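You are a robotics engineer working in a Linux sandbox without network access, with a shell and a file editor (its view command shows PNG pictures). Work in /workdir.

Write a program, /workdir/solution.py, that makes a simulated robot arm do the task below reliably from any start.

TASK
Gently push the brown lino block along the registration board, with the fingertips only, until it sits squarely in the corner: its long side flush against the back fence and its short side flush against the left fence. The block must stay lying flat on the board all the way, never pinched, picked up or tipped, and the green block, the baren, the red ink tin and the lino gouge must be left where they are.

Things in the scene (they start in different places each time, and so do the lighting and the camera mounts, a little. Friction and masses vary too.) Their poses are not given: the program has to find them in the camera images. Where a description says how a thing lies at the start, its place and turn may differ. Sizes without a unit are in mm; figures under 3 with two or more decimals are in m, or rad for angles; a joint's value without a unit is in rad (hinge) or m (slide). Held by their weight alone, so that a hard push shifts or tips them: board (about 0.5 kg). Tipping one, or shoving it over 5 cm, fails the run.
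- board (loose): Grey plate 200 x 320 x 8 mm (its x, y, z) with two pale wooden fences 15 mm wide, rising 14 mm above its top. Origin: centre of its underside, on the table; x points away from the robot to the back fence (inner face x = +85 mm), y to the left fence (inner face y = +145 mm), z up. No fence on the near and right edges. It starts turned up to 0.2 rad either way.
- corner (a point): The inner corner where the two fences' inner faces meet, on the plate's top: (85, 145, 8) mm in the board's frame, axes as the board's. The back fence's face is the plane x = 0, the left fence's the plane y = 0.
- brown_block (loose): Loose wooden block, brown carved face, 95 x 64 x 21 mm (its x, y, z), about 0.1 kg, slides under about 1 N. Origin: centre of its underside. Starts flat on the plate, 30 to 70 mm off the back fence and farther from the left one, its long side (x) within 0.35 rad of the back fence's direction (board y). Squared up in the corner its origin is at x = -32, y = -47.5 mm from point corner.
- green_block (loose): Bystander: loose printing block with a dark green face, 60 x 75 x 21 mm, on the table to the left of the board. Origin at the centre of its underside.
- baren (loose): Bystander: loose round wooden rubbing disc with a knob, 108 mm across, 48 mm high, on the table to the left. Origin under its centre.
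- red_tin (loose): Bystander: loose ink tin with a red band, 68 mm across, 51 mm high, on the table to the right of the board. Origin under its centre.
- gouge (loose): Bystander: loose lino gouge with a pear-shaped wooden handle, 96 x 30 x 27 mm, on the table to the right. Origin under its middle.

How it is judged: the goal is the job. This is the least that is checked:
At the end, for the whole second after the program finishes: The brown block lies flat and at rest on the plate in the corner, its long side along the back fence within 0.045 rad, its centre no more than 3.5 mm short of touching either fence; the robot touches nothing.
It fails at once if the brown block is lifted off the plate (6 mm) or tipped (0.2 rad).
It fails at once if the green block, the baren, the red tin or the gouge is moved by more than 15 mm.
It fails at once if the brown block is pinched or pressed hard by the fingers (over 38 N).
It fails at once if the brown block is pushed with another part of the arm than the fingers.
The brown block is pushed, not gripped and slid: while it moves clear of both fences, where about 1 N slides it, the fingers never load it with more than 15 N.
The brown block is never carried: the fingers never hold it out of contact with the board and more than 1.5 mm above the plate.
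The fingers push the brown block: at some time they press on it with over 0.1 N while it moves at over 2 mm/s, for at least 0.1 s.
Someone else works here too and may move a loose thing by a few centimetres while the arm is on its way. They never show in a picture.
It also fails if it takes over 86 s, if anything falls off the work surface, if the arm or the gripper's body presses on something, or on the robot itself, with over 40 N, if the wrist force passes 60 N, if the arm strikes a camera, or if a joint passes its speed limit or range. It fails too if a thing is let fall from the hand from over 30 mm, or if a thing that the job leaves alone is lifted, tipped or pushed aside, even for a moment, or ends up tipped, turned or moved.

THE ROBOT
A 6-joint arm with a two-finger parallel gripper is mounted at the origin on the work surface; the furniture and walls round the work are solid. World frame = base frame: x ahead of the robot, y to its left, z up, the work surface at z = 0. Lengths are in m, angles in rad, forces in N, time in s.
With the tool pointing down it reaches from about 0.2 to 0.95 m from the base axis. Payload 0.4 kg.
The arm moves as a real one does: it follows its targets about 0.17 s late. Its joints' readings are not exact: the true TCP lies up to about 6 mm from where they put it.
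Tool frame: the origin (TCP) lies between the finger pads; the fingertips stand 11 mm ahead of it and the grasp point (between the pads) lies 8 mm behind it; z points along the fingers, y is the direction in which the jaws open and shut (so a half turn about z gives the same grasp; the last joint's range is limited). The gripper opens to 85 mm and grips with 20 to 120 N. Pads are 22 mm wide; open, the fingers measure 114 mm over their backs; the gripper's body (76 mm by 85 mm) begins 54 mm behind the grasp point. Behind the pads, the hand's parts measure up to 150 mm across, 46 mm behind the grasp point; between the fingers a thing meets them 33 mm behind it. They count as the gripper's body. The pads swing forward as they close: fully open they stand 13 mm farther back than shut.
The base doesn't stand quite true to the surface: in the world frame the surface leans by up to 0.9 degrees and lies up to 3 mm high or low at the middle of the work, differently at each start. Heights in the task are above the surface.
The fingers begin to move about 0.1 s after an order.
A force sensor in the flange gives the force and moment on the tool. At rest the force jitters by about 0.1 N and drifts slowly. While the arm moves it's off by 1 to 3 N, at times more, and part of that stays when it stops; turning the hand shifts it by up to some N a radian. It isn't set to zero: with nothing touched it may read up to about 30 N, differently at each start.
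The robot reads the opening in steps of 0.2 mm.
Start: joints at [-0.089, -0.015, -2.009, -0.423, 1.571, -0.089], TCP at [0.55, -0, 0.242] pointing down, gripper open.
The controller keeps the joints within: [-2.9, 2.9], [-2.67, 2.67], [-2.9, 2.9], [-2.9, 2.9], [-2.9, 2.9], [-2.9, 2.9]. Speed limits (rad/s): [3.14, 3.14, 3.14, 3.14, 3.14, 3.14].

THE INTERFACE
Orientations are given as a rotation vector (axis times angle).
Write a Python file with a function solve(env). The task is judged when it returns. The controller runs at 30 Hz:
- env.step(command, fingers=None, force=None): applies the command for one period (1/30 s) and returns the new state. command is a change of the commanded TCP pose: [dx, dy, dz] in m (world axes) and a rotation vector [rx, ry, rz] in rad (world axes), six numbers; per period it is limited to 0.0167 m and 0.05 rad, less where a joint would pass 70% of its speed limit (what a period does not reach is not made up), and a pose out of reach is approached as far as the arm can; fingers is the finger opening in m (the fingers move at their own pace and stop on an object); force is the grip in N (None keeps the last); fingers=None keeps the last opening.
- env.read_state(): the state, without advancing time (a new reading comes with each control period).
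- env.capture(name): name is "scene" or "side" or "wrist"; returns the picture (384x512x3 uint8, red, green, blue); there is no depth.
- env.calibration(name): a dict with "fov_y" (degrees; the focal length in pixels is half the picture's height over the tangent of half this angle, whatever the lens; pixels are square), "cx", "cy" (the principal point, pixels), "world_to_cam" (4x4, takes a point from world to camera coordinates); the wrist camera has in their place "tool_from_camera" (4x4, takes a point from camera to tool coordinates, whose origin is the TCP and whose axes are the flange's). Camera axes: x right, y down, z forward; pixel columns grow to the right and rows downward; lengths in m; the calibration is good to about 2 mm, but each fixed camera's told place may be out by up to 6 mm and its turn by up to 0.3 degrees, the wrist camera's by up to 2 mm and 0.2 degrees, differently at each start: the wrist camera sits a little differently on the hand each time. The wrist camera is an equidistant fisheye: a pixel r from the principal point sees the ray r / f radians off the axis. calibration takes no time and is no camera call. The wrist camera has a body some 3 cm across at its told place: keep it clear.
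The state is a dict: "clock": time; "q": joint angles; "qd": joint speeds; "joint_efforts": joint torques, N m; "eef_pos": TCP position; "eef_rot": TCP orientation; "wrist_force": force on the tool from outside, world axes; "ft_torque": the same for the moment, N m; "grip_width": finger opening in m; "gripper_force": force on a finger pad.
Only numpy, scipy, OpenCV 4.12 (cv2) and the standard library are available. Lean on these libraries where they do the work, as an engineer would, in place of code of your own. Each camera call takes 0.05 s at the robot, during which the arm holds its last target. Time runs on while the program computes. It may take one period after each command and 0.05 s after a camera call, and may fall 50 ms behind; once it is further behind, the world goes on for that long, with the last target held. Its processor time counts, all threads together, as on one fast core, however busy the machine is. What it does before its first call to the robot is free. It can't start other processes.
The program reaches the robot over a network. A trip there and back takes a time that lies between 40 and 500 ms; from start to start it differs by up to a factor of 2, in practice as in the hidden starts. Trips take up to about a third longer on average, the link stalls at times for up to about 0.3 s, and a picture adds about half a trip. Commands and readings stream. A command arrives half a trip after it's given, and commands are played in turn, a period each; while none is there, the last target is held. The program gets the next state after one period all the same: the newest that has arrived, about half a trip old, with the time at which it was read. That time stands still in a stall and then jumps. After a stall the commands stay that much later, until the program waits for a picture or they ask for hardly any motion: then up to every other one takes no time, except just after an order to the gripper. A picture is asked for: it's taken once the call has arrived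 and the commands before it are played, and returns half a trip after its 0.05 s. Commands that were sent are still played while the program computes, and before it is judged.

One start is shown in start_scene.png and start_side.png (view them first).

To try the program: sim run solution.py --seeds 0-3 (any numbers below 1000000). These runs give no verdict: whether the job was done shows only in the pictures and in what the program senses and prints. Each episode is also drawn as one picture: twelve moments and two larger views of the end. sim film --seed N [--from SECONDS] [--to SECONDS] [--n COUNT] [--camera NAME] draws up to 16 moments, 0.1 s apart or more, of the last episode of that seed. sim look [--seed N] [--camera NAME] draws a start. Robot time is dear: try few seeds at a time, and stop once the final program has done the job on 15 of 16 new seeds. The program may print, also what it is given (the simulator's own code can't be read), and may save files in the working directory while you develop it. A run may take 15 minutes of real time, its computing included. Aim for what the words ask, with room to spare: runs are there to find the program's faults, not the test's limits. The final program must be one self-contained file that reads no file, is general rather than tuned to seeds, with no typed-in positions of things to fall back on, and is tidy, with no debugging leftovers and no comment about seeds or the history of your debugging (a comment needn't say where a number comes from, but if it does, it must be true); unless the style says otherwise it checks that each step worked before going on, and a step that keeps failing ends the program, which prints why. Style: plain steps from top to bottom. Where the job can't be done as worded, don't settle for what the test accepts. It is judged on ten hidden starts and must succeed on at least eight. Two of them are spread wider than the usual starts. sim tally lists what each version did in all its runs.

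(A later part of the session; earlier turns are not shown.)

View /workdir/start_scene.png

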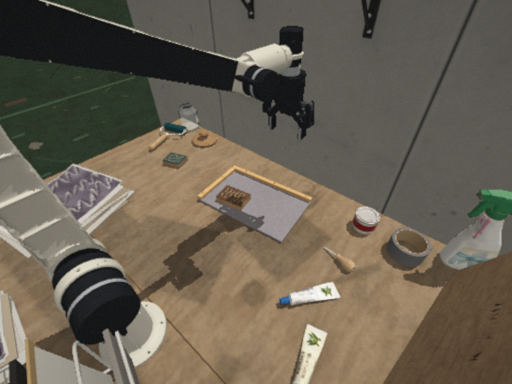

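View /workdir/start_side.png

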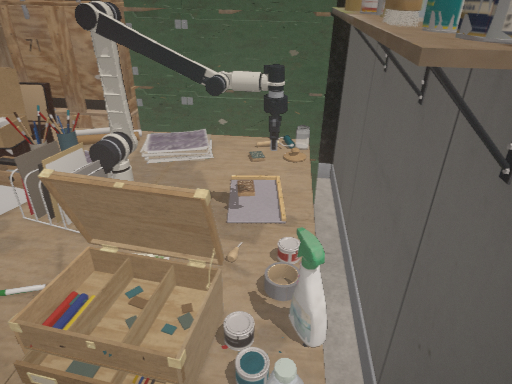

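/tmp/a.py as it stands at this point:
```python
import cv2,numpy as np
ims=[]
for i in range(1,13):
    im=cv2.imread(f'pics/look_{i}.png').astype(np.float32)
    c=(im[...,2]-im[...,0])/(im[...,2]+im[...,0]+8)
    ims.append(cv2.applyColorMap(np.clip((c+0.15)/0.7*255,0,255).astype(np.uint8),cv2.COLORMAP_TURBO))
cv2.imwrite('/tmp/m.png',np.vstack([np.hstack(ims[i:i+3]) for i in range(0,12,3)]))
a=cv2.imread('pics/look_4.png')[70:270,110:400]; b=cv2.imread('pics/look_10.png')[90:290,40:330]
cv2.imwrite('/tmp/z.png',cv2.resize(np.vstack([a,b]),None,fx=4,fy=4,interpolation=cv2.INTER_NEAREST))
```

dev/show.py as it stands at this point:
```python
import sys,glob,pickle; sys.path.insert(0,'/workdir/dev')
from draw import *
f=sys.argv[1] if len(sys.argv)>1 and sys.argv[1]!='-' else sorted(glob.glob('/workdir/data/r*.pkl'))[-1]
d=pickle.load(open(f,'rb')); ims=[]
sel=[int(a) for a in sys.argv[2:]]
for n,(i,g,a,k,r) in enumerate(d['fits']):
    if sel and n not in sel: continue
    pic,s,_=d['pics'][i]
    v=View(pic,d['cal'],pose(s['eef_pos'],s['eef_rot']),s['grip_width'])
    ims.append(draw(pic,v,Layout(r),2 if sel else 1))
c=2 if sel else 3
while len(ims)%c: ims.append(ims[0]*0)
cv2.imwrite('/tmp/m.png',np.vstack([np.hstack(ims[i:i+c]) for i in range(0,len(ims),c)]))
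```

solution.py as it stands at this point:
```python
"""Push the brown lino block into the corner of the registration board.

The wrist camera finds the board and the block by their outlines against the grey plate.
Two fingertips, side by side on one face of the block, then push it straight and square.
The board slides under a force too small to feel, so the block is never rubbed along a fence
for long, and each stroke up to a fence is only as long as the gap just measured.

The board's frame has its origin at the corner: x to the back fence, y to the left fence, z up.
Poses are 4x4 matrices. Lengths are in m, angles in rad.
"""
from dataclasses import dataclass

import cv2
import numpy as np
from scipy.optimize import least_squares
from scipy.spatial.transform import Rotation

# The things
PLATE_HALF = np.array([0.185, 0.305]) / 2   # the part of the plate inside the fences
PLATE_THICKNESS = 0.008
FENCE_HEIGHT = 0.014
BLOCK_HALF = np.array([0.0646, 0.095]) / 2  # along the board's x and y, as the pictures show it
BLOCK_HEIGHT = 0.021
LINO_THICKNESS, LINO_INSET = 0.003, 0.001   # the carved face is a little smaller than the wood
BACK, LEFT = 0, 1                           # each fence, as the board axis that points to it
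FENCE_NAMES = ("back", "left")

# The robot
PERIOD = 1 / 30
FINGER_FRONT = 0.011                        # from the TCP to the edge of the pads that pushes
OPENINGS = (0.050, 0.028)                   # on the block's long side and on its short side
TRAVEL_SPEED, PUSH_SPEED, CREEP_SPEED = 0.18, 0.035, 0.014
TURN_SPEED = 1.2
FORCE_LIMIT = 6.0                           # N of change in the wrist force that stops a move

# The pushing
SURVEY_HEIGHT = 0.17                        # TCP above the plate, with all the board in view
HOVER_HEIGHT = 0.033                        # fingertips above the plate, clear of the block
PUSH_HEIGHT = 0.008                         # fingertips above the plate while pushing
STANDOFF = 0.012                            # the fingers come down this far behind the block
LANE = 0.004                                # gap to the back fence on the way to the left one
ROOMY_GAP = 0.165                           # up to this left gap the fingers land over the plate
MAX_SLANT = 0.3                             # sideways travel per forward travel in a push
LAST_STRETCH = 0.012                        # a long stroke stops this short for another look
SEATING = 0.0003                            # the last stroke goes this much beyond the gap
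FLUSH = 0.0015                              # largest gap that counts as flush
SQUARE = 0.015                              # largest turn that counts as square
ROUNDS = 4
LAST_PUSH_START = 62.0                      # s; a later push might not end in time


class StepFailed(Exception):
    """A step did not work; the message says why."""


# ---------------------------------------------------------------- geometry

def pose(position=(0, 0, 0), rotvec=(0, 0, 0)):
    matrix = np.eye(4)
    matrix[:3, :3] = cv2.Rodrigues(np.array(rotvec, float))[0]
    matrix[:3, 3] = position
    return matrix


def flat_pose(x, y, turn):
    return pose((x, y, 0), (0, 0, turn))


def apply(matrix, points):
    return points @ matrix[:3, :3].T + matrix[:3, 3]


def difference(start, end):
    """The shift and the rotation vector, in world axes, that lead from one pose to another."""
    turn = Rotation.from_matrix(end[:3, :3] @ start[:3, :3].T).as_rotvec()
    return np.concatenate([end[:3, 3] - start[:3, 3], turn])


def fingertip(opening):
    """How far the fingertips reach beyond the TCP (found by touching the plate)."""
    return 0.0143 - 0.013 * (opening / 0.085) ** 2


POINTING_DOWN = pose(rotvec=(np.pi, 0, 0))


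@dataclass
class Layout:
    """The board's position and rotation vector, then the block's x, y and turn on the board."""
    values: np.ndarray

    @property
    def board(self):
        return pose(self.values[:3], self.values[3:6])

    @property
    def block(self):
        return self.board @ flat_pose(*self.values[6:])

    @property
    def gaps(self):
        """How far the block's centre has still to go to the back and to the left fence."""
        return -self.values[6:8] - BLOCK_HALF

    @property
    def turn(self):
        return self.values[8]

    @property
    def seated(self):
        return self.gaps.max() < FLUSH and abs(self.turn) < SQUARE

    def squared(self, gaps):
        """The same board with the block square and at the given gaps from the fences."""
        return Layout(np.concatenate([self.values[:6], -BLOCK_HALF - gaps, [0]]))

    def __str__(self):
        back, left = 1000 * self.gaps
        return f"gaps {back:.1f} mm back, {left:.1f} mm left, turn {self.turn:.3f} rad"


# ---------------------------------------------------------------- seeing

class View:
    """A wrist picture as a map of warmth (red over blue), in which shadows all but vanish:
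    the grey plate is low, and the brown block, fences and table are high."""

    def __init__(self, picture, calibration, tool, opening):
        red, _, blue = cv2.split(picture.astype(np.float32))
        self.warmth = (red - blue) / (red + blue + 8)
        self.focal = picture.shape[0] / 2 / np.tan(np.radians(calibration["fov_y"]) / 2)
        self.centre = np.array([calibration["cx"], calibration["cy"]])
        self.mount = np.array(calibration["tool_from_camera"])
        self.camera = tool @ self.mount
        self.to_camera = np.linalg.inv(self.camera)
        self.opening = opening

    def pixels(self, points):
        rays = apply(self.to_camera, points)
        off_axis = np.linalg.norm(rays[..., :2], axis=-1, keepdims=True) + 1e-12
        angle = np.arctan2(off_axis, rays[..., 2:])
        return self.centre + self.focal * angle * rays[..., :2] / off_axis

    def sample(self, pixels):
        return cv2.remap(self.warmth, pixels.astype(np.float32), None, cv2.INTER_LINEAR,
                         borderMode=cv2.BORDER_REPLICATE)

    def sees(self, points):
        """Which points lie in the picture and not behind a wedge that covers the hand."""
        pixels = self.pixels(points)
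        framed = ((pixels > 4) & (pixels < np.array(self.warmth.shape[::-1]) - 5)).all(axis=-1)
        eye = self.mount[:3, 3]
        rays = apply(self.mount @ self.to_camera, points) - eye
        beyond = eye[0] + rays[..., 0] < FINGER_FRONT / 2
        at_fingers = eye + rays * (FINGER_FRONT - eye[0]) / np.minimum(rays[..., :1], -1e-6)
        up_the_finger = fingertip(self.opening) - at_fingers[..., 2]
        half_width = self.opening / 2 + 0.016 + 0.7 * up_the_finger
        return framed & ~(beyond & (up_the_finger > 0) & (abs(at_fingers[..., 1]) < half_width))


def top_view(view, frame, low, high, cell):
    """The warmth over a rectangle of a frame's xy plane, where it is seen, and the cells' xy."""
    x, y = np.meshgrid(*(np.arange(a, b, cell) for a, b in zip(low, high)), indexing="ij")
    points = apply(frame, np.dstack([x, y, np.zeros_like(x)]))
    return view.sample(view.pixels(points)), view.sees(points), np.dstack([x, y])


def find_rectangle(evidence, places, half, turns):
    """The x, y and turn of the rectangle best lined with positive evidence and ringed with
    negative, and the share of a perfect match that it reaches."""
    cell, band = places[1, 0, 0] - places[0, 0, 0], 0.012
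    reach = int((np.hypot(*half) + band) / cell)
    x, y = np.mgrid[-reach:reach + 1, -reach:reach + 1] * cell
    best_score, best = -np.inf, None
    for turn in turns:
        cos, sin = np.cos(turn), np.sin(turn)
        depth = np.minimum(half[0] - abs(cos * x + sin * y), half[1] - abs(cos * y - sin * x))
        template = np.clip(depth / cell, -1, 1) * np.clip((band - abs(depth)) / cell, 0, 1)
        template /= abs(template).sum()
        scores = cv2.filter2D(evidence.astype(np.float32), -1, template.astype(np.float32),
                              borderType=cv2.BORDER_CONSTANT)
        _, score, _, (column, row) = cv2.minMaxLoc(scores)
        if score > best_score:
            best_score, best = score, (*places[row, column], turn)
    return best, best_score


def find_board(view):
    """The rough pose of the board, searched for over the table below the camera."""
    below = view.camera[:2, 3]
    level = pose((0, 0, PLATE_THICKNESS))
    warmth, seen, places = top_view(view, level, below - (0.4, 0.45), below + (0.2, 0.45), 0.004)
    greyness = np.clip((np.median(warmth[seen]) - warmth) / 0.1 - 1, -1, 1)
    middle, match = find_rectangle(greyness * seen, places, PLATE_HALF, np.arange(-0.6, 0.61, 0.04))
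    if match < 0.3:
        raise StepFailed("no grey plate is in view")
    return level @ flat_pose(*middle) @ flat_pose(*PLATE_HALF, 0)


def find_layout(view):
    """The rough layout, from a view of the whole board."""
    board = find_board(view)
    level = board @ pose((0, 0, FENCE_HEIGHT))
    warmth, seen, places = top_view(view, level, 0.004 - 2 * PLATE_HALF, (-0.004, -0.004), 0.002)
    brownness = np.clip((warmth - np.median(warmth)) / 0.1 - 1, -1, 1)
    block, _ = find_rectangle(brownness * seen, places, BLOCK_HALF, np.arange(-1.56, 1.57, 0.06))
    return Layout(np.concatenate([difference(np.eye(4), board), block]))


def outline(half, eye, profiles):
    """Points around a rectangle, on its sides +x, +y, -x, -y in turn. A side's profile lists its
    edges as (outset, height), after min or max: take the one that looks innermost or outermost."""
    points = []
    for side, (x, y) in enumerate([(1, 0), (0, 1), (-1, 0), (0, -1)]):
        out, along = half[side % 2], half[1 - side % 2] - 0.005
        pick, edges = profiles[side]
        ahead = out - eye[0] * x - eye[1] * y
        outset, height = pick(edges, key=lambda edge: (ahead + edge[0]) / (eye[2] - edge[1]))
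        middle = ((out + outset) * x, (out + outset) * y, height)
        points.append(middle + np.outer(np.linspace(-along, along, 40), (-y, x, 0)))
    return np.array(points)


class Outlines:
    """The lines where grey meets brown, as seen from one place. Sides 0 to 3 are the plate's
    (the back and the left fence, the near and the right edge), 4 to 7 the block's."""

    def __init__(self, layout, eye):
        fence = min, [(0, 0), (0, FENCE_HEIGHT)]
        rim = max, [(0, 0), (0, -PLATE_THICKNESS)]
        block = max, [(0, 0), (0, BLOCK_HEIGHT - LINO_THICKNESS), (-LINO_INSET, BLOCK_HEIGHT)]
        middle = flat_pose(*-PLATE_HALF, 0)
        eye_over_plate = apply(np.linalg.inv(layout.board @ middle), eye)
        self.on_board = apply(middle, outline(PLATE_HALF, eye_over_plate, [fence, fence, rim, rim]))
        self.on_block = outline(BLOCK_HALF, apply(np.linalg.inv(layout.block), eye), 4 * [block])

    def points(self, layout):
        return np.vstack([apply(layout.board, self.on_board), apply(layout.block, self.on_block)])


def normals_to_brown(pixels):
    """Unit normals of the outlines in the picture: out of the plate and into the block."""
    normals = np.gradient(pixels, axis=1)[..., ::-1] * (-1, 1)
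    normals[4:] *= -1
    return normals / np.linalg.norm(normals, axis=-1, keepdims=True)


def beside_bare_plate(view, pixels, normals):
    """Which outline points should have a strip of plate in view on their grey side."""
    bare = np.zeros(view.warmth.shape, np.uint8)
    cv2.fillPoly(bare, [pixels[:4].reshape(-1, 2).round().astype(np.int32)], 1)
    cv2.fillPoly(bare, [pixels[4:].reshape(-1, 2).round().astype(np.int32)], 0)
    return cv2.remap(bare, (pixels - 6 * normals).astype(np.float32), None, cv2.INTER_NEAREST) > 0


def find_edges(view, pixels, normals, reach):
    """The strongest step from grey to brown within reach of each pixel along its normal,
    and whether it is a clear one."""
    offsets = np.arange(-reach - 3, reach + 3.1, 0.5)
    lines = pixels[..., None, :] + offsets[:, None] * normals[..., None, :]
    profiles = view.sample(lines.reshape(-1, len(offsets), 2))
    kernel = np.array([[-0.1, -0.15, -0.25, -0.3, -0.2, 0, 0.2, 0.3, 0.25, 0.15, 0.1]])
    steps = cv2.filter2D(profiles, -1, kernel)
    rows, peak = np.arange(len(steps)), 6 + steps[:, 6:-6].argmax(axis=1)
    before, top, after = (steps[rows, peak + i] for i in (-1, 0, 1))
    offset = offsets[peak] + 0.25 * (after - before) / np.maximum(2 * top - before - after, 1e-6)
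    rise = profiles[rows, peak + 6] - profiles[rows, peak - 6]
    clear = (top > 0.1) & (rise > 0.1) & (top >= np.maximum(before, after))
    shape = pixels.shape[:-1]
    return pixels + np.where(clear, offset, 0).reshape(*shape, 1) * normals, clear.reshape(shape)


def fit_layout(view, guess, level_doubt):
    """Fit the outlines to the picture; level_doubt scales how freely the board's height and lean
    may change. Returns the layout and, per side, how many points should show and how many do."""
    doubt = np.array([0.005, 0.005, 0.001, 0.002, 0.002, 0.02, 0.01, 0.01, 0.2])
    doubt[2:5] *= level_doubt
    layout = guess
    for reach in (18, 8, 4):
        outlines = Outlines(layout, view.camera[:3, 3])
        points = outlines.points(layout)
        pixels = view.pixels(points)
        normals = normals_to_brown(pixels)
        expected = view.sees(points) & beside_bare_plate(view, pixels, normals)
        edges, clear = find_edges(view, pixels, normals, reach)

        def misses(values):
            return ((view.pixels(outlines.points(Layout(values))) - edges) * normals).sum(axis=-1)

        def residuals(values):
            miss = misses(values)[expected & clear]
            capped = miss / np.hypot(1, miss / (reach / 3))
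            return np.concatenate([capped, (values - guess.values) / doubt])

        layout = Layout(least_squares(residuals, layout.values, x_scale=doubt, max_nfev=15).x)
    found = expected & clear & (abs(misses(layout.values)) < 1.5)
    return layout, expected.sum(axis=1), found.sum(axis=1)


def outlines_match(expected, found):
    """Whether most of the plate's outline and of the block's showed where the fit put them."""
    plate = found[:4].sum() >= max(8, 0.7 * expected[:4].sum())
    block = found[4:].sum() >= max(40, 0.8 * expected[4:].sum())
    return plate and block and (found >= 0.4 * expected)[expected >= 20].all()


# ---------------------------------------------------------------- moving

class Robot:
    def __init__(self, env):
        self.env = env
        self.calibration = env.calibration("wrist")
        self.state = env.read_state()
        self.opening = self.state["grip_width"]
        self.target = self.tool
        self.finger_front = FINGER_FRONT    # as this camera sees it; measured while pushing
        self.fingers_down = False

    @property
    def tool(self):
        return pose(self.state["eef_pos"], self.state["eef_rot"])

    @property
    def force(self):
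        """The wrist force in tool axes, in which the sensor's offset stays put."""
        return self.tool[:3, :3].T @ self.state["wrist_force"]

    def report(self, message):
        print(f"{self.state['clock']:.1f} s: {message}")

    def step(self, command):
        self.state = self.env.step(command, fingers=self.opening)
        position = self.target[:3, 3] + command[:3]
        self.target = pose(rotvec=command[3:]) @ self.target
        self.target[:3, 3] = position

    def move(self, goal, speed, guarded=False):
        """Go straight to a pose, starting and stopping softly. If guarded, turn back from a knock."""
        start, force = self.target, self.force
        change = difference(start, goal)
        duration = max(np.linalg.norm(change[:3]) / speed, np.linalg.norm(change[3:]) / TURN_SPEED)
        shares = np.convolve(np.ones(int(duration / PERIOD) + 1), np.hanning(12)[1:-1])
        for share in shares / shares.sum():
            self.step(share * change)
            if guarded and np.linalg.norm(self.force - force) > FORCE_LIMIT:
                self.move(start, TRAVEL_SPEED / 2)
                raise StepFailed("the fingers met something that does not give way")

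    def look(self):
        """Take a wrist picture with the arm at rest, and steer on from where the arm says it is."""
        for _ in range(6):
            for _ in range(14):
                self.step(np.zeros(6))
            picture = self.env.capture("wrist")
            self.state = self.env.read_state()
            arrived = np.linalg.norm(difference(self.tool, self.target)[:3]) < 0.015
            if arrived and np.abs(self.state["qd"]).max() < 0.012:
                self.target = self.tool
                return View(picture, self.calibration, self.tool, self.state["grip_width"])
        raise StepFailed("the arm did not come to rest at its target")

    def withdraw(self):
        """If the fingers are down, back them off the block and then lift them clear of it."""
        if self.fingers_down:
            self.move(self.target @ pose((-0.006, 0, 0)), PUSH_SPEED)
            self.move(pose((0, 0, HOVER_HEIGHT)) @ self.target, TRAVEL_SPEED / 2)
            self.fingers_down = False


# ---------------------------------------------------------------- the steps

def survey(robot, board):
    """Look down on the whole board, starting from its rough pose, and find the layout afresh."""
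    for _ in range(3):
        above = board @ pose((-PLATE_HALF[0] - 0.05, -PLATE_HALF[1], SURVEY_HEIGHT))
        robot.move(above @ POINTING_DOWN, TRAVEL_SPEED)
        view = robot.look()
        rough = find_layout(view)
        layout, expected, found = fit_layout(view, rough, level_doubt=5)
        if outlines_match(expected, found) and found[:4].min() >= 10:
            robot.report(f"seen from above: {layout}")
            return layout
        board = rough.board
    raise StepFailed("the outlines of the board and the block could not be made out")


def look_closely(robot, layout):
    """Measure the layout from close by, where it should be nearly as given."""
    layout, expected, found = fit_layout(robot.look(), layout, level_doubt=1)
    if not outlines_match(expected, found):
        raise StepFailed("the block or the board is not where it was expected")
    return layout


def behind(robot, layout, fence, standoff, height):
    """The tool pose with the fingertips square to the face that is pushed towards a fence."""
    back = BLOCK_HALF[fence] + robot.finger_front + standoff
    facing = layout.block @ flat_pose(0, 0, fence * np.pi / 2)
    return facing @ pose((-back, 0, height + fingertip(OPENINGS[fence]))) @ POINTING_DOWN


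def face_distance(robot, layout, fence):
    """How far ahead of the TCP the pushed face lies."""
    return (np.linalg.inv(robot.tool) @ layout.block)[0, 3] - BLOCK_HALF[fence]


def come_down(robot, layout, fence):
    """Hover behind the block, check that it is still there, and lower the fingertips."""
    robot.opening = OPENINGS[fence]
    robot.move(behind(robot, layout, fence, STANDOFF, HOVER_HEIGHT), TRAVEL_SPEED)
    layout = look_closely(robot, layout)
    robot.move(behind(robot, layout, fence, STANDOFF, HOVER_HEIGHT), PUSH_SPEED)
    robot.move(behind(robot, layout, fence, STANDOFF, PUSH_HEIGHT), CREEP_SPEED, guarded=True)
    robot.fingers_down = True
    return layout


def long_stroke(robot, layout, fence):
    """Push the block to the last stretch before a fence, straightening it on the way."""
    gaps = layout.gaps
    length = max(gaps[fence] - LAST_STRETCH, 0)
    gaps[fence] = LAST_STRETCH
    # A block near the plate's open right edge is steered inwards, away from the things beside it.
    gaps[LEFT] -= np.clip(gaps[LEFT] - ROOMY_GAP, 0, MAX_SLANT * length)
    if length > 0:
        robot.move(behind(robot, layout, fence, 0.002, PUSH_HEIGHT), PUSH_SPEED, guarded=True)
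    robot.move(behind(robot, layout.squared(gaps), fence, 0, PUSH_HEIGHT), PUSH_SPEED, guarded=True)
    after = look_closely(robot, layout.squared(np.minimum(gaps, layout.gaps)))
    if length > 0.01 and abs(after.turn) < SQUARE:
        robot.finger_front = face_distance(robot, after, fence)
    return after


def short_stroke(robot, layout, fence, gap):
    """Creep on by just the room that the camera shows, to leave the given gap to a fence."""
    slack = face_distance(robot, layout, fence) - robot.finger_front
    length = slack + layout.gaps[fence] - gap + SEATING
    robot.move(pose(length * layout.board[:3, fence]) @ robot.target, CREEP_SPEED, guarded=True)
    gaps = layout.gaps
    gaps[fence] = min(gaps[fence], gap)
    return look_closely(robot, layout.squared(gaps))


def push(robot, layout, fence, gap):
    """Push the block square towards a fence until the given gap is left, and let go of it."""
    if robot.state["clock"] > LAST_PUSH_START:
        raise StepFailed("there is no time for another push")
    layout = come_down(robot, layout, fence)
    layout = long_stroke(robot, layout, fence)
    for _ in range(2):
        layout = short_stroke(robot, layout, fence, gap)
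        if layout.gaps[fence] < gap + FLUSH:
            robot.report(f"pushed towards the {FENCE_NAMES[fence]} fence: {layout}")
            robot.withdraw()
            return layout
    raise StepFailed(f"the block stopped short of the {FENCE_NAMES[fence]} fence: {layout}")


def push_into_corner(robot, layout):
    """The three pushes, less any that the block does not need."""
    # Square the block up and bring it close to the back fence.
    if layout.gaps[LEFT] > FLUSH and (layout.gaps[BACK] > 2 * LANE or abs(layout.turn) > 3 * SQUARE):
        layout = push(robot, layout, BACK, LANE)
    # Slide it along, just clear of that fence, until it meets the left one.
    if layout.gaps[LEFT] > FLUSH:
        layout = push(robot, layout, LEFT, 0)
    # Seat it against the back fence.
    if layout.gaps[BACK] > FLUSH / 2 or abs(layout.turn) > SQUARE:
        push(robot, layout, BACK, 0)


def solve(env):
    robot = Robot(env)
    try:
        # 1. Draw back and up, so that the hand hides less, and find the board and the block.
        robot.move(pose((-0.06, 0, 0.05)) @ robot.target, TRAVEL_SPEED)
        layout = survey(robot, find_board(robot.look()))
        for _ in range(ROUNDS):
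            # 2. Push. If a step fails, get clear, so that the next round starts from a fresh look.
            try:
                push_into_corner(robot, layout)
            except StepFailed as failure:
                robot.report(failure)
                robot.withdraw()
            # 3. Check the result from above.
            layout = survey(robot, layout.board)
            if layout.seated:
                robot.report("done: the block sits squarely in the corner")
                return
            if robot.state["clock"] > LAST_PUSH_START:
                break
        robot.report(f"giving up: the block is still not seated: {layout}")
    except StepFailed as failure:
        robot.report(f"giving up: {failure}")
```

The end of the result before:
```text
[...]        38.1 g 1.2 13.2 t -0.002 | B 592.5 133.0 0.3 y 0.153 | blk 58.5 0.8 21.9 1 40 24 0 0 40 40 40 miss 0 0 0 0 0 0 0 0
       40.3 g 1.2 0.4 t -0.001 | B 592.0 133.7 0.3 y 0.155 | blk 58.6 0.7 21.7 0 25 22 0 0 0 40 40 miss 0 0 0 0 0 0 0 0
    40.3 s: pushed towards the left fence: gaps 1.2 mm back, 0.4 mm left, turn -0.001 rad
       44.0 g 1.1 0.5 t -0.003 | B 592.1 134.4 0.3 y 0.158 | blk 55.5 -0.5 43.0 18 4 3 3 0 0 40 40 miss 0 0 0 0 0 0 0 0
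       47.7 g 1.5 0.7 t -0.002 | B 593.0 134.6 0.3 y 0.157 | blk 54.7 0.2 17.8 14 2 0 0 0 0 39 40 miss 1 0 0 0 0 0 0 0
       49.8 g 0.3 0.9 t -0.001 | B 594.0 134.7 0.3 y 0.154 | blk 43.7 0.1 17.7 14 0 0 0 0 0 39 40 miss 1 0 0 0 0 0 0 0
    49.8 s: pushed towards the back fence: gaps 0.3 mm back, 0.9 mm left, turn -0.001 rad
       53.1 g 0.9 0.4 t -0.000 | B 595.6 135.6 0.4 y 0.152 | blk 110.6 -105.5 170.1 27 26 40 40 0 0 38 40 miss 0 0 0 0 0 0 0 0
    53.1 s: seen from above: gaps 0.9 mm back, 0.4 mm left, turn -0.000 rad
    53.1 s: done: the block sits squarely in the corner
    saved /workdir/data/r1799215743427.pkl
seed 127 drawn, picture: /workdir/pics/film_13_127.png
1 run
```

```bash
cd /workdir; sed -i 's/^LANE = 0.004 /LANE = 0.006 /' solution.py
python3 - <<'E'
s=open('solution.py').read()
def rep(a,b):
    global s
    assert s.count(a)==1,a
    s=s.replace(a,b)
rep('''    # Square the block up and bring it close to the back fence.
    if layout.gaps[LEFT] > FLUSH and (layout.gaps[BACK] > 2 * LANE or abs(layout.turn) > 3 * SQUARE):
''','''    # Square the block up and bring it close to the back fence.
    in_lane = layout.gaps[BACK] < 2 * LANE and abs(layout.turn) < 3 * SQUARE
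    if layout.gaps[LEFT] > FLUSH and not in_lane:
''')
rep('''"""Go straight to a pose, starting and stopping softly. If guarded, turn back from a knock."""''','''"""Go straight to a pose with a soft start and stop. If guarded, turn back from a knock."""''')
rep('''"""Take a wrist picture with the arm at rest, and steer on from where the arm says it is."""''','''"""Take a wrist picture at rest, and steer on from where the arm says it is."""''')
rep('''"""Look down on the whole board, starting from its rough pose, and find the layout afresh."""''','''"""Look down on the whole board, given its rough pose, and find the layout afresh."""''')
open('solution.py','w').write(s)
E
awk 'length>100{print FILENAME": "FNR": "length}' solution.py; python3 -m pyflakes solution.py 2>&1|head; sed -n '1,55p;285,470p' solution.py; sim run solution.py --seeds 2000-2007
```

```text
"""Push the brown lino block into the corner of the registration board.

The wrist camera finds the board and the block by their outlines against the grey plate.
Two fingertips, side by side on one face of the block, then push it straight and square.
The board slides under a force too small to feel, so the block is never rubbed along a fence
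for long, and each stroke up to a fence is only as long as the gap just measured.

The board's frame has its origin at the corner: x to the back fence, y to the left fence, z up.
Poses are 4x4 matrices. Lengths are in m, angles in rad.
"""
from dataclasses import dataclass

import cv2
import numpy as np
from scipy.optimize import least_squares
from scipy.spatial.transform import Rotation

# The things
PLATE_HALF = np.array([0.185, 0.305]) / 2   # the part of the plate inside the fences
PLATE_THICKNESS = 0.008
FENCE_HEIGHT = 0.014
BLOCK_HALF = np.array([0.0646, 0.095]) / 2  # along the board's x and y, as the pictures show it
BLOCK_HEIGHT = 0.021
LINO_THICKNESS, LINO_INSET = 0.003, 0.001   # the carved face is a little smaller than the wood
BACK, LEFT = 0, 1                           # each fence, as the board axis that points to it
FENCE_NAMES = ("back", "left")

# The robot
PERIOD = 1 / 30
FINGER_FRONT = 0.011                        # from the TCP to the edge of the pads that pushes
OPENINGS = (0.050, 0.028)                   # on the block's long side and on its short side
TRAVEL_SPEED, PUSH_SPEED, CREEP_SPEED = 0.18, 0.035, 0.014
TURN_SPEED = 1.2
FORCE_LIMIT = 6.0                           # N of change in the wrist force that stops a move

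# The pushing
SURVEY_HEIGHT = 0.17                        # TCP above the plate, with all the board in view
HOVER_HEIGHT = 0.033                        # fingertips above the plate, clear of the block
PUSH_HEIGHT = 0.008                         # fingertips above the plate while pushing
STANDOFF = 0.012                            # the fingers come down this far behind the block
LANE = 0.006                                # gap to the back fence on the way to the left one
ROOMY_GAP = 0.165                           # up to this left gap the fingers land over the plate
MAX_SLANT = 0.3                             # sideways travel per forward travel in a push
LAST_STRETCH = 0.012                        # a long stroke stops this short for another look
SEATING = 0.0003                            # the last stroke goes this much beyond the gap
FLUSH = 0.0015                              # largest gap that counts as flush
SQUARE = 0.015                              # largest turn that counts as square
ROUNDS = 4
LAST_PUSH_START = 62.0                      # s; a later push might not end in time


class StepFailed(Exception):
    """A step did not work; the message says why."""


        edges, clear = find_edges(view, pixels, normals, reach)

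        def misses(values):
            return ((view.pixels(outlines.points(Layout(values))) - edges) * normals).sum(axis=-1)

        def residuals(values):
            miss = misses(values)[expected & clear]
            capped = miss / np.hypot(1, miss / (reach / 3))
            return np.concatenate([capped, (values - guess.values) / doubt])

        layout = Layout(least_squares(residuals, layout.values, x_scale=doubt, max_nfev=15).x)
    found = expected & clear & (abs(misses(layout.values)) < 1.5)
    return layout, expected.sum(axis=1), found.sum(axis=1)


def outlines_match(expected, found):
    """Whether most of the plate's outline and of the block's showed where the fit put them."""
    plate = found[:4].sum() >= max(8, 0.7 * expected[:4].sum())
    block = found[4:].sum() >= max(40, 0.8 * expected[4:].sum())
    return plate and block and (found >= 0.4 * expected)[expected >= 20].all()


# ---------------------------------------------------------------- moving

class Robot:
    def __init__(self, env):
        self.env = env
        self.calibration = env.calibration("wrist")
        self.state = env.read_state()
        self.opening = self.state["grip_width"]
        self.target = self.tool
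        self.finger_front = FINGER_FRONT    # as this camera sees it; measured while pushing
        self.fingers_down = False

    @property
    def tool(self):
        return pose(self.state["eef_pos"], self.state["eef_rot"])

    @property
    def force(self):
        """The wrist force in tool axes, in which the sensor's offset stays put."""
        return self.tool[:3, :3].T @ self.state["wrist_force"]

    def report(self, message):
        print(f"{self.state['clock']:.1f} s: {message}")

    def step(self, command):
        self.state = self.env.step(command, fingers=self.opening)
        position = self.target[:3, 3] + command[:3]
        self.target = pose(rotvec=command[3:]) @ self.target
        self.target[:3, 3] = position

    def move(self, goal, speed, guarded=False):
        """Go straight to a pose with a soft start and stop. If guarded, turn back from a knock."""
        start, force = self.target, self.force
        change = difference(start, goal)
        duration = max(np.linalg.norm(change[:3]) / speed, np.linalg.norm(change[3:]) / TURN_SPEED)
        shares = np.convolve(np.ones(int(duration / PERIOD) + 1), np.hanning(12)[1:-1])
        for share in shares / shares.sum():
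            self.step(share * change)
            if guarded and np.linalg.norm(self.force - force) > FORCE_LIMIT:
                self.move(start, TRAVEL_SPEED / 2)
                raise StepFailed("the fingers met something that does not give way")

    def look(self):
        """Take a wrist picture at rest, and steer on from where the arm says it is."""
        for _ in range(6):
            for _ in range(14):
                self.step(np.zeros(6))
            picture = self.env.capture("wrist")
            self.state = self.env.read_state()
            arrived = np.linalg.norm(difference(self.tool, self.target)[:3]) < 0.015
            if arrived and np.abs(self.state["qd"]).max() < 0.012:
                self.target = self.tool
                return View(picture, self.calibration, self.tool, self.state["grip_width"])
        raise StepFailed("the arm did not come to rest at its target")

    def withdraw(self):
        """If the fingers are down, back them off the block and then lift them clear of it."""
        if self.fingers_down:
            self.move(self.target @ pose((-0.006, 0, 0)), PUSH_SPEED)
            self.move(pose((0, 0, HOVER_HEIGHT)) @ self.target, TRAVEL_SPEED / 2)
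            self.fingers_down = False


# ---------------------------------------------------------------- the steps

def survey(robot, board):
    """Look down on the whole board, given its rough pose, and find the layout afresh."""
    for _ in range(3):
        above = board @ pose((-PLATE_HALF[0] - 0.05, -PLATE_HALF[1], SURVEY_HEIGHT))
        robot.move(above @ POINTING_DOWN, TRAVEL_SPEED)
        view = robot.look()
        rough = find_layout(view)
        layout, expected, found = fit_layout(view, rough, level_doubt=5)
        if outlines_match(expected, found) and found[:4].min() >= 10:
            robot.report(f"seen from above: {layout}")
            return layout
        board = rough.board
    raise StepFailed("the outlines of the board and the block could not be made out")


def look_closely(robot, layout):
    """Measure the layout from close by, where it should be nearly as given."""
    layout, expected, found = fit_layout(robot.look(), layout, level_doubt=1)
    if not outlines_match(expected, found):
        raise StepFailed("the block or the board is not where it was expected")
    return layout


def behind(robot, layout, fence, standoff, height):
    """The tool pose with the fingertips square to the face that is pushed towards a fence."""
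    back = BLOCK_HALF[fence] + robot.finger_front + standoff
    facing = layout.block @ flat_pose(0, 0, fence * np.pi / 2)
    return facing @ pose((-back, 0, height + fingertip(OPENINGS[fence]))) @ POINTING_DOWN


def face_distance(robot, layout, fence):
    """How far ahead of the TCP the pushed face lies."""
    return (np.linalg.inv(robot.tool) @ layout.block)[0, 3] - BLOCK_HALF[fence]


def come_down(robot, layout, fence):
    """Hover behind the block, check that it is still there, and lower the fingertips."""
    robot.opening = OPENINGS[fence]
    robot.move(behind(robot, layout, fence, STANDOFF, HOVER_HEIGHT), TRAVEL_SPEED)
    layout = look_closely(robot, layout)
    robot.move(behind(robot, layout, fence, STANDOFF, HOVER_HEIGHT), PUSH_SPEED)
    robot.move(behind(robot, layout, fence, STANDOFF, PUSH_HEIGHT), CREEP_SPEED, guarded=True)
    robot.fingers_down = True
    return layout


def long_stroke(robot, layout, fence):
    """Push the block to the last stretch before a fence, straightening it on the way."""
    gaps = layout.gaps
    length = max(gaps[fence] - LAST_STRETCH, 0)
    gaps[fence] = LAST_STRETCH
    # A block near the plate's open right edge is steered inwards, away from the things beside it.
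    gaps[LEFT] -= np.clip(gaps[LEFT] - ROOMY_GAP, 0, MAX_SLANT * length)
    if length > 0:
        robot.move(behind(robot, layout, fence, 0.002, PUSH_HEIGHT), PUSH_SPEED, guarded=True)
    robot.move(behind(robot, layout.squared(gaps), fence, 0, PUSH_HEIGHT), PUSH_SPEED, guarded=True)
    after = look_closely(robot, layout.squared(np.minimum(gaps, layout.gaps)))
    if length > 0.01 and abs(after.turn) < SQUARE:
        robot.finger_front = face_distance(robot, after, fence)
    return after


def short_stroke(robot, layout, fence, gap):
    """Creep on by just the room that the camera shows, to leave the given gap to a fence."""
    slack = face_distance(robot, layout, fence) - robot.finger_front
    length = slack + layout.gaps[fence] - gap + SEATING
    robot.move(pose(length * layout.board[:3, fence]) @ robot.target, CREEP_SPEED, guarded=True)
    gaps = layout.gaps
    gaps[fence] = min(gaps[fence], gap)
    return look_closely(robot, layout.squared(gaps))


def push(robot, layout, fence, gap):
    """Push the block square towards a fence until the given gap is left, and let go of it."""
    if robot.state["clock"] > LAST_PUSH_START:
        raise StepFailed("there is no time for another push")
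    layout = come_down(robot, layout, fence)
    layout = long_stroke(robot, layout, fence)
    for _ in range(2):
        layout = short_stroke(robot, layout, fence, gap)
        if layout.gaps[fence] < gap + FLUSH:
            robot.report(f"pushed towards the {FENCE_NAMES[fence]} fence: {layout}")
            robot.withdraw()
            return layout
    raise StepFailed(f"the block stopped short of the {FENCE_NAMES[fence]} fence: {layout}")


def push_into_corner(robot, layout):
    """The three pushes, less any that the block does not need."""
    # Square the block up and bring it close to the back fence.
    in_lane = layout.gaps[BACK] < 2 * LANE and abs(layout.turn) < 3 * SQUARE
    if layout.gaps[LEFT] > FLUSH and not in_lane:
        layout = push(robot, layout, BACK, LANE)
    # Slide it along, just clear of that fence, until it meets the left one.
    if layout.gaps[LEFT] > FLUSH:
        layout = push(robot, layout, LEFT, 0)
    # Seat it against the back fence.
    if layout.gaps[BACK] > FLUSH / 2 or abs(layout.turn) > SQUARE:
        push(robot, layout, BACK, 0)
seed 2000: ran (42.78 s, 0.68 s of it while the program computed)
  peaks (forces smoothed over 0.04 s; joint_speed as a share of its limit): {'wrist_N': 1.56, 'joint_speed': 0.41}
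  printed:
    4.5 s: seen from above: gaps 52.5 mm back, 67.4 mm left, turn 0.158 rad
    13.4 s: pushed towards the back fence: gaps 5.6 mm back, 68.4 mm left, turn -0.003 rad
    25.0 s: pushed towards the left fence: gaps 6.1 mm back, -0.0 mm left, turn 0.005 rad
    35.3 s: pushed towards the back fence: gaps -0.1 mm back, 0.2 mm left, turn -0.003 rad
    41.2 s: giving up: the outlines of the board and the block could not be made out
seed 2001: ran (42.11 s, 0.35 s of it while the program computed)
  peaks (forces smoothed over 0.04 s; joint_speed as a share of its limit): {'wrist_N': 1.88, 'joint_speed': 0.4}
  printed:
    3.6 s: seen from above: gaps 68.5 mm back, 153.1 mm left, turn 0.391 rad
    13.3 s: pushed towards the back fence: gaps 5.7 mm back, 153.6 mm left, turn -0.003 rad
    27.6 s: pushed towards the left fence: gaps 3.8 mm back, 0.4 mm left, turn -0.001 rad
    37.2 s: pushed towards the back fence: gaps 0.1 mm back, 0.3 mm left, turn -0.001 rad
    40.5 s: seen from above: gaps 0.8 mm back, 0.3 mm left, turn 0.002 rad
    40.5 s: done: the block sits squarely in the corner
seed 2002: ran (41.69 s, 0.36 s of it while the program computed)
  peaks (forces smoothed over 0.04 s; joint_speed as a share of its limit): {'wrist_N': 1.41, 'joint_speed': 0.41}
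  printed:
    3.5 s: seen from above: gaps 58.8 mm back, 179.5 mm left, turn -0.246 rad
    12.7 s: pushed towards the back fence: gaps 5.6 mm back, 166.2 mm left, turn -0.002 rad
    27.2 s: pushed towards the left fence: gaps 4.8 mm back, 0.3 mm left, turn -0.001 rad
    36.8 s: pushed towards the back fence: gaps 0.1 mm back, 0.5 mm left, turn -0.002 rad
    40.1 s: seen from above: gaps 0.7 mm back, 0.6 mm left, turn -0.000 rad
    40.1 s: done: the block sits squarely in the corner
seed 2003: ran (42.19 s, 0.34 s of it while the program computed)
  peaks (forces smoothed over 0.04 s; joint_speed as a share of its limit): {'wrist_N': 2.02, 'joint_speed': 0.4}
  printed:
    3.5 s: seen from above: gaps 66.5 mm back, 165.4 mm left, turn -0.250 rad
    13.2 s: pushed towards the back fence: gaps 5.5 mm back, 165.5 mm left, turn -0.001 rad
    27.7 s: pushed towards the left fence: gaps 3.6 mm back, 0.3 mm left, turn 0.000 rad
    37.3 s: pushed towards the back fence: gaps 0.1 mm back, 0.4 mm left, turn -0.002 rad
    40.6 s: seen from above: gaps 1.0 mm back, 0.2 mm left, turn 0.001 rad
    40.6 s: done: the block sits squarely in the corner
seed 2004: ran (42.21 s, 0.38 s of it while the program computed)
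  peaks (forces smoothed over 0.04 s; joint_speed as a share of its limit): {'wrist_N': 1.54, 'joint_speed': 0.4}
  printed:
    3.5 s: seen from above: gaps 83.3 mm back, 189.7 mm left, turn -0.289 rad
    13.5 s: pushed towards the back fence: gaps 5.6 mm back, 168.7 mm left, turn -0.001 rad
    27.7 s: pushed towards the left fence: gaps 5.1 mm back, 0.8 mm left, turn 0.004 rad
    37.3 s: pushed towards the back fence: gaps 0.2 mm back, 0.7 mm left, turn -0.002 rad
    40.7 s: seen from above: gaps 0.9 mm back, 1.1 mm left, turn 0.000 rad
    40.7 s: done: the block sits squarely in the corner
seed 2005: ran (40.08 s, 0.38 s of it while the program computed)
  peaks (forces smoothed over 0.04 s; joint_speed as a share of its limit): {'wrist_N': 1.39, 'joint_speed': 0.4}
  printed:
    3.4 s: seen from above: gaps 65.4 mm back, 122.3 mm left, turn -0.034 rad
    12.5 s: pushed towards the back fence: gaps 5.5 mm back, 122.5 mm left, turn -0.001 rad
    25.3 s: pushed towards the left fence: gaps 5.0 mm back, 0.5 mm left, turn -0.001 rad
    34.6 s: pushed towards the back fence: gaps 0.1 mm back, 0.6 mm left, turn -0.001 rad
    38.6 s: seen from above: gaps 0.9 mm back, 0.7 mm left, turn -0.002 rad
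    38.6 s: done: the block sits squarely in the corner
seed 2006: ran (40.98 s, 0.36 s of it while the program computed)
  peaks (forces smoothed over 0.04 s; joint_speed as a share of its limit): {'wrist_N': 1.51, 'joint_speed': 0.41}
  printed:
    3.9 s: seen from above: gaps 45.4 mm back, 135.0 mm left, turn -0.212 rad
    12.8 s: pushed towards the back fence: gaps 5.5 mm back, 135.2 mm left, turn -0.001 rad
    26.5 s: pushed towards the left fence: gaps 4.7 mm back, 0.2 mm left, turn -0.001 rad
    36.1 s: pushed towards the back fence: gaps 0.2 mm back, 0.2 mm left, turn -0.002 rad
    39.4 s: seen from above: gaps 1.1 mm back, 0.2 mm left, turn -0.001 rad
    39.4 s: done: the block sits squarely in the corner
seed 2007: ran (41.66 s, 0.35 s of it while the program computed)
  peaks (forces smoothed over 0.04 s; joint_speed as a share of its limit): {'wrist_N': 1.45, 'joint_speed': 0.41}
  printed:
    3.4 s: seen from above: gaps 55.6 mm back, 166.2 mm left, turn -0.748 rad
    12.3 s: pushed towards the back fence: gaps 3.4 mm back, 168.4 mm left, turn -0.067 rad
    27.0 s: pushed towards the left fence: gaps 3.4 mm back, 1.0 mm left, turn -0.000 rad
    36.2 s: pushed towards the back fence: gaps 0.3 mm back, 0.5 mm left, turn -0.002 rad
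    40.2 s: seen from above: gaps 0.9 mm back, 0.9 mm left, turn 0.001 rad
    40.2 s: done: the block sits squarely in the corner
seed 2000 drawn, picture: /workdir/pics/film_21_2000.png
seed 2001 drawn, picture: /workdir/pics/film_21_2001.png
seed 2002 drawn, picture: /workdir/pics/film_21_2002.png
seed 2003 drawn, picture: /workdir/pics/film_21_2003.png
seed 2004 drawn, picture: /workdir/pics/film_21_2004.png
seed 2005 drawn, picture: /workdir/pics/film_21_2005.png
seed 2006 drawn, picture: /workdir/pics/film_21_2006.png
seed 2007 drawn, picture: /workdir/pics/film_21_2007.png
8 run
```

View /workdir/pics/film_21_2000.png

```bash
cd /workdir; cat solution.py dev/rec.py > dev/inst.py; sim run dev/inst.py --seeds 2000; python3 dev/show.py
```

View /tmp/m.png

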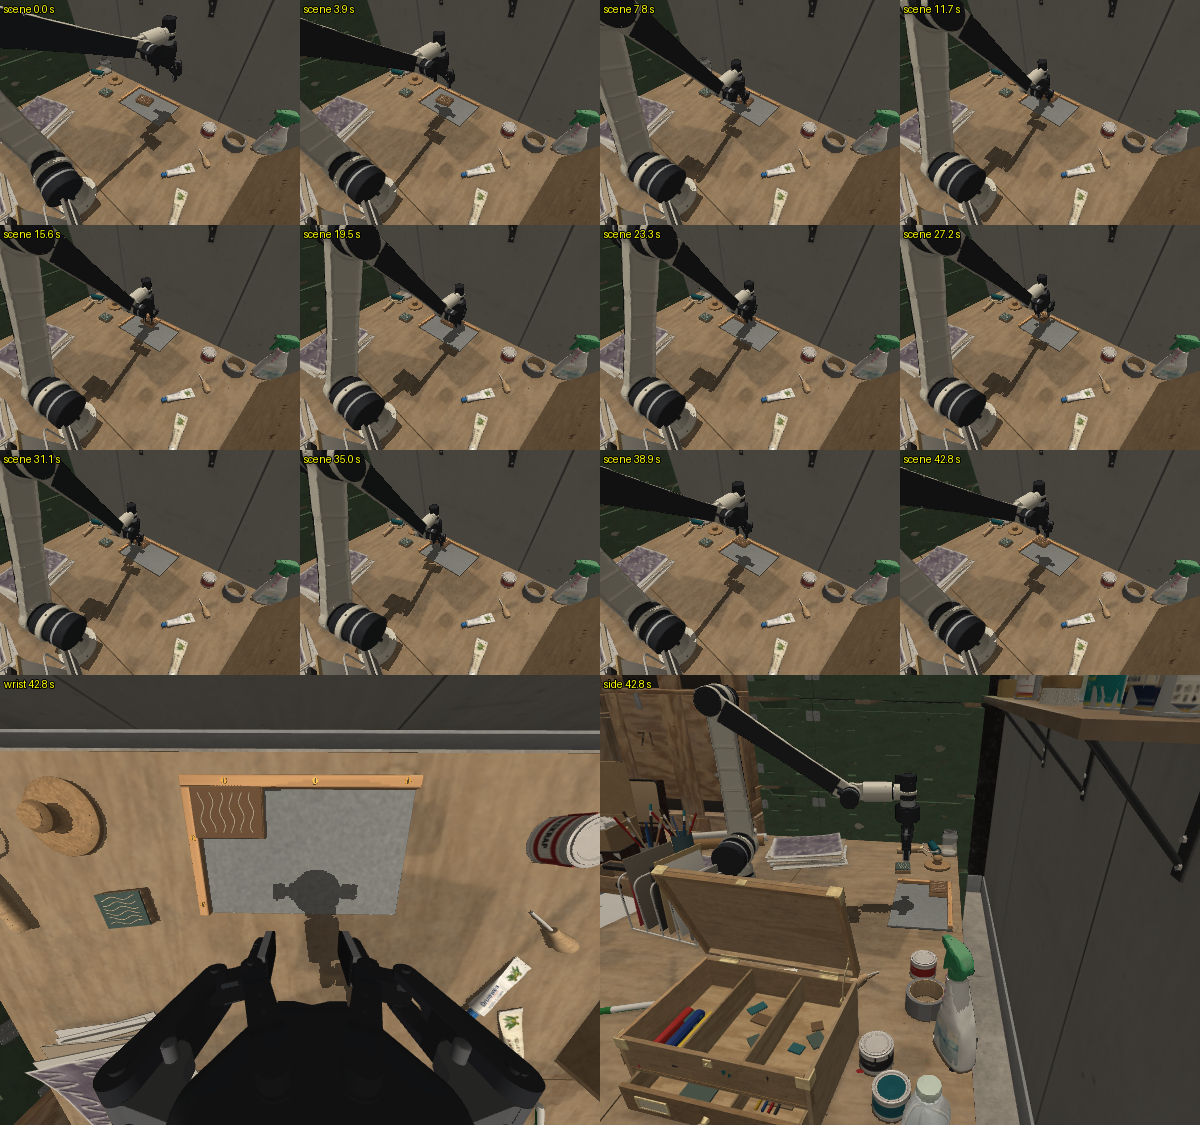

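```text
seed 2000: ran (42.08 s, 0.69 s of it while the program computed)
  peaks (forces smoothed over 0.04 s; joint_speed as a share of its limit): {'wrist_N': 1.56, 'joint_speed': 0.41}
  printed:
       4.5 g 52.5 67.4 t 0.158 | B 649.4 260.5 0.5 y -0.007 | blk 57.9 -38.8 175.2 40 40 40 40 40 40 40 40 miss 0 0 4 0 0 0 0 0
    4.5 s: seen from above: gaps 52.5 mm back, 67.4 mm left, turn 0.158 rad
       6.5 g 52.9 67.9 t 0.159 | B 649.6 260.8 1.1 y -0.008 | blk 55.0 0.7 41.9 22 38 4 28 40 40 40 40 miss 0 0 0 0 0 0 0 0
       11.9 g 10.3 68.3 t -0.002 | B 649.0 261.5 1.4 y -0.007 | blk 44.4 -0.4 17.5 36 26 0 14 40 40 40 40 miss 0 0 0 0 0 0 0 0
       13.4 g 5.6 68.4 t -0.003 | B 648.8 261.6 1.4 y -0.006 | blk 44.4 -0.4 17.4 37 25 0 14 40 40 40 40 miss 0 0 0 0 0 0 0 0
    13.4 s: pushed towards the back fence: gaps 5.6 mm back, 68.4 mm left, turn -0.003 rad
       17.0 g 6.1 67.7 t -0.002 | B 647.7 261.5 0.6 y -0.004 | blk 72.0 -1.5 47.1 6 0 31 0 0 40 40 40 miss 1 0 0 0 0 0 0 0
       22.9 g 6.0 12.6 t 0.002 | B 647.7 261.4 1.0 y -0.007 | blk 59.2 -0.0 20.1 1 40 23 0 0 40 40 40 miss 0 9 0 0 0 0 0 2
       25.0 g 6.1 -0.0 t 0.005 | B 647.8 261.7 1.0 y -0.008 | blk 59.2 -0.1 20.1 0 24 22 0 0 0 40 40 miss 0 0 0 0 0 0 0 2
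    25.0 s: pushed towards the left fence: gaps 6.1 mm back, -0.0 mm left, turn 0.005 rad
       28.6 g 5.5 0.3 t -0.003 | B 648.3 261.2 1.6 y -0.003 | blk 56.8 -0.1 42.4 31 5 4 2 38 0 40 40 miss 0 0 0 0 0 0 1 0
       32.3 g 5.4 0.2 t -0.001 | B 648.5 261.8 2.0 y -0.004 | blk 51.4 0.5 17.3 27 1 0 0 39 0 39 40 miss 0 0 0 0 0 0 0 0
       34.5 g 0.2 0.3 t -0.000 | B 649.8 261.8 2.0 y -0.008 | blk 44.7 0.5 17.3 13 0 0 0 0 0 39 40 miss 1 0 0 0 0 0 0 0
    34.5 s: pushed towards the back fence: gaps 0.2 mm back, 0.3 mm left, turn -0.000 rad
       37.9 g 1.1 0.6 t 0.002 | B 650.9 261.1 1.7 y -0.009 | blk 110.4 -105.3 168.9 27 26 40 40 0 0 39 40 miss 0 0 5 0 0 0 1 32
       39.2 g 1.1 0.6 t -0.000 | B 651.0 261.2 1.8 y -0.009 | blk 109.1 -104.3 175.6 28 26 40 40 0 0 38 40 miss 0 0 3 0 0 0 0 29
       40.5 g 1.1 0.5 t 0.001 | B 650.9 261.2 1.6 y -0.009 | blk 109.1 -104.3 175.8 28 26 40 40 0 0 38 40 miss 0 0 3 0 0 0 0 33
    40.5 s: giving up: the outlines of the board and the block could not be made out
    saved /workdir/data/r1799215915431.pkl
seed 2000 drawn, picture: /workdir/pics/film_22_2000.png
1 run
```

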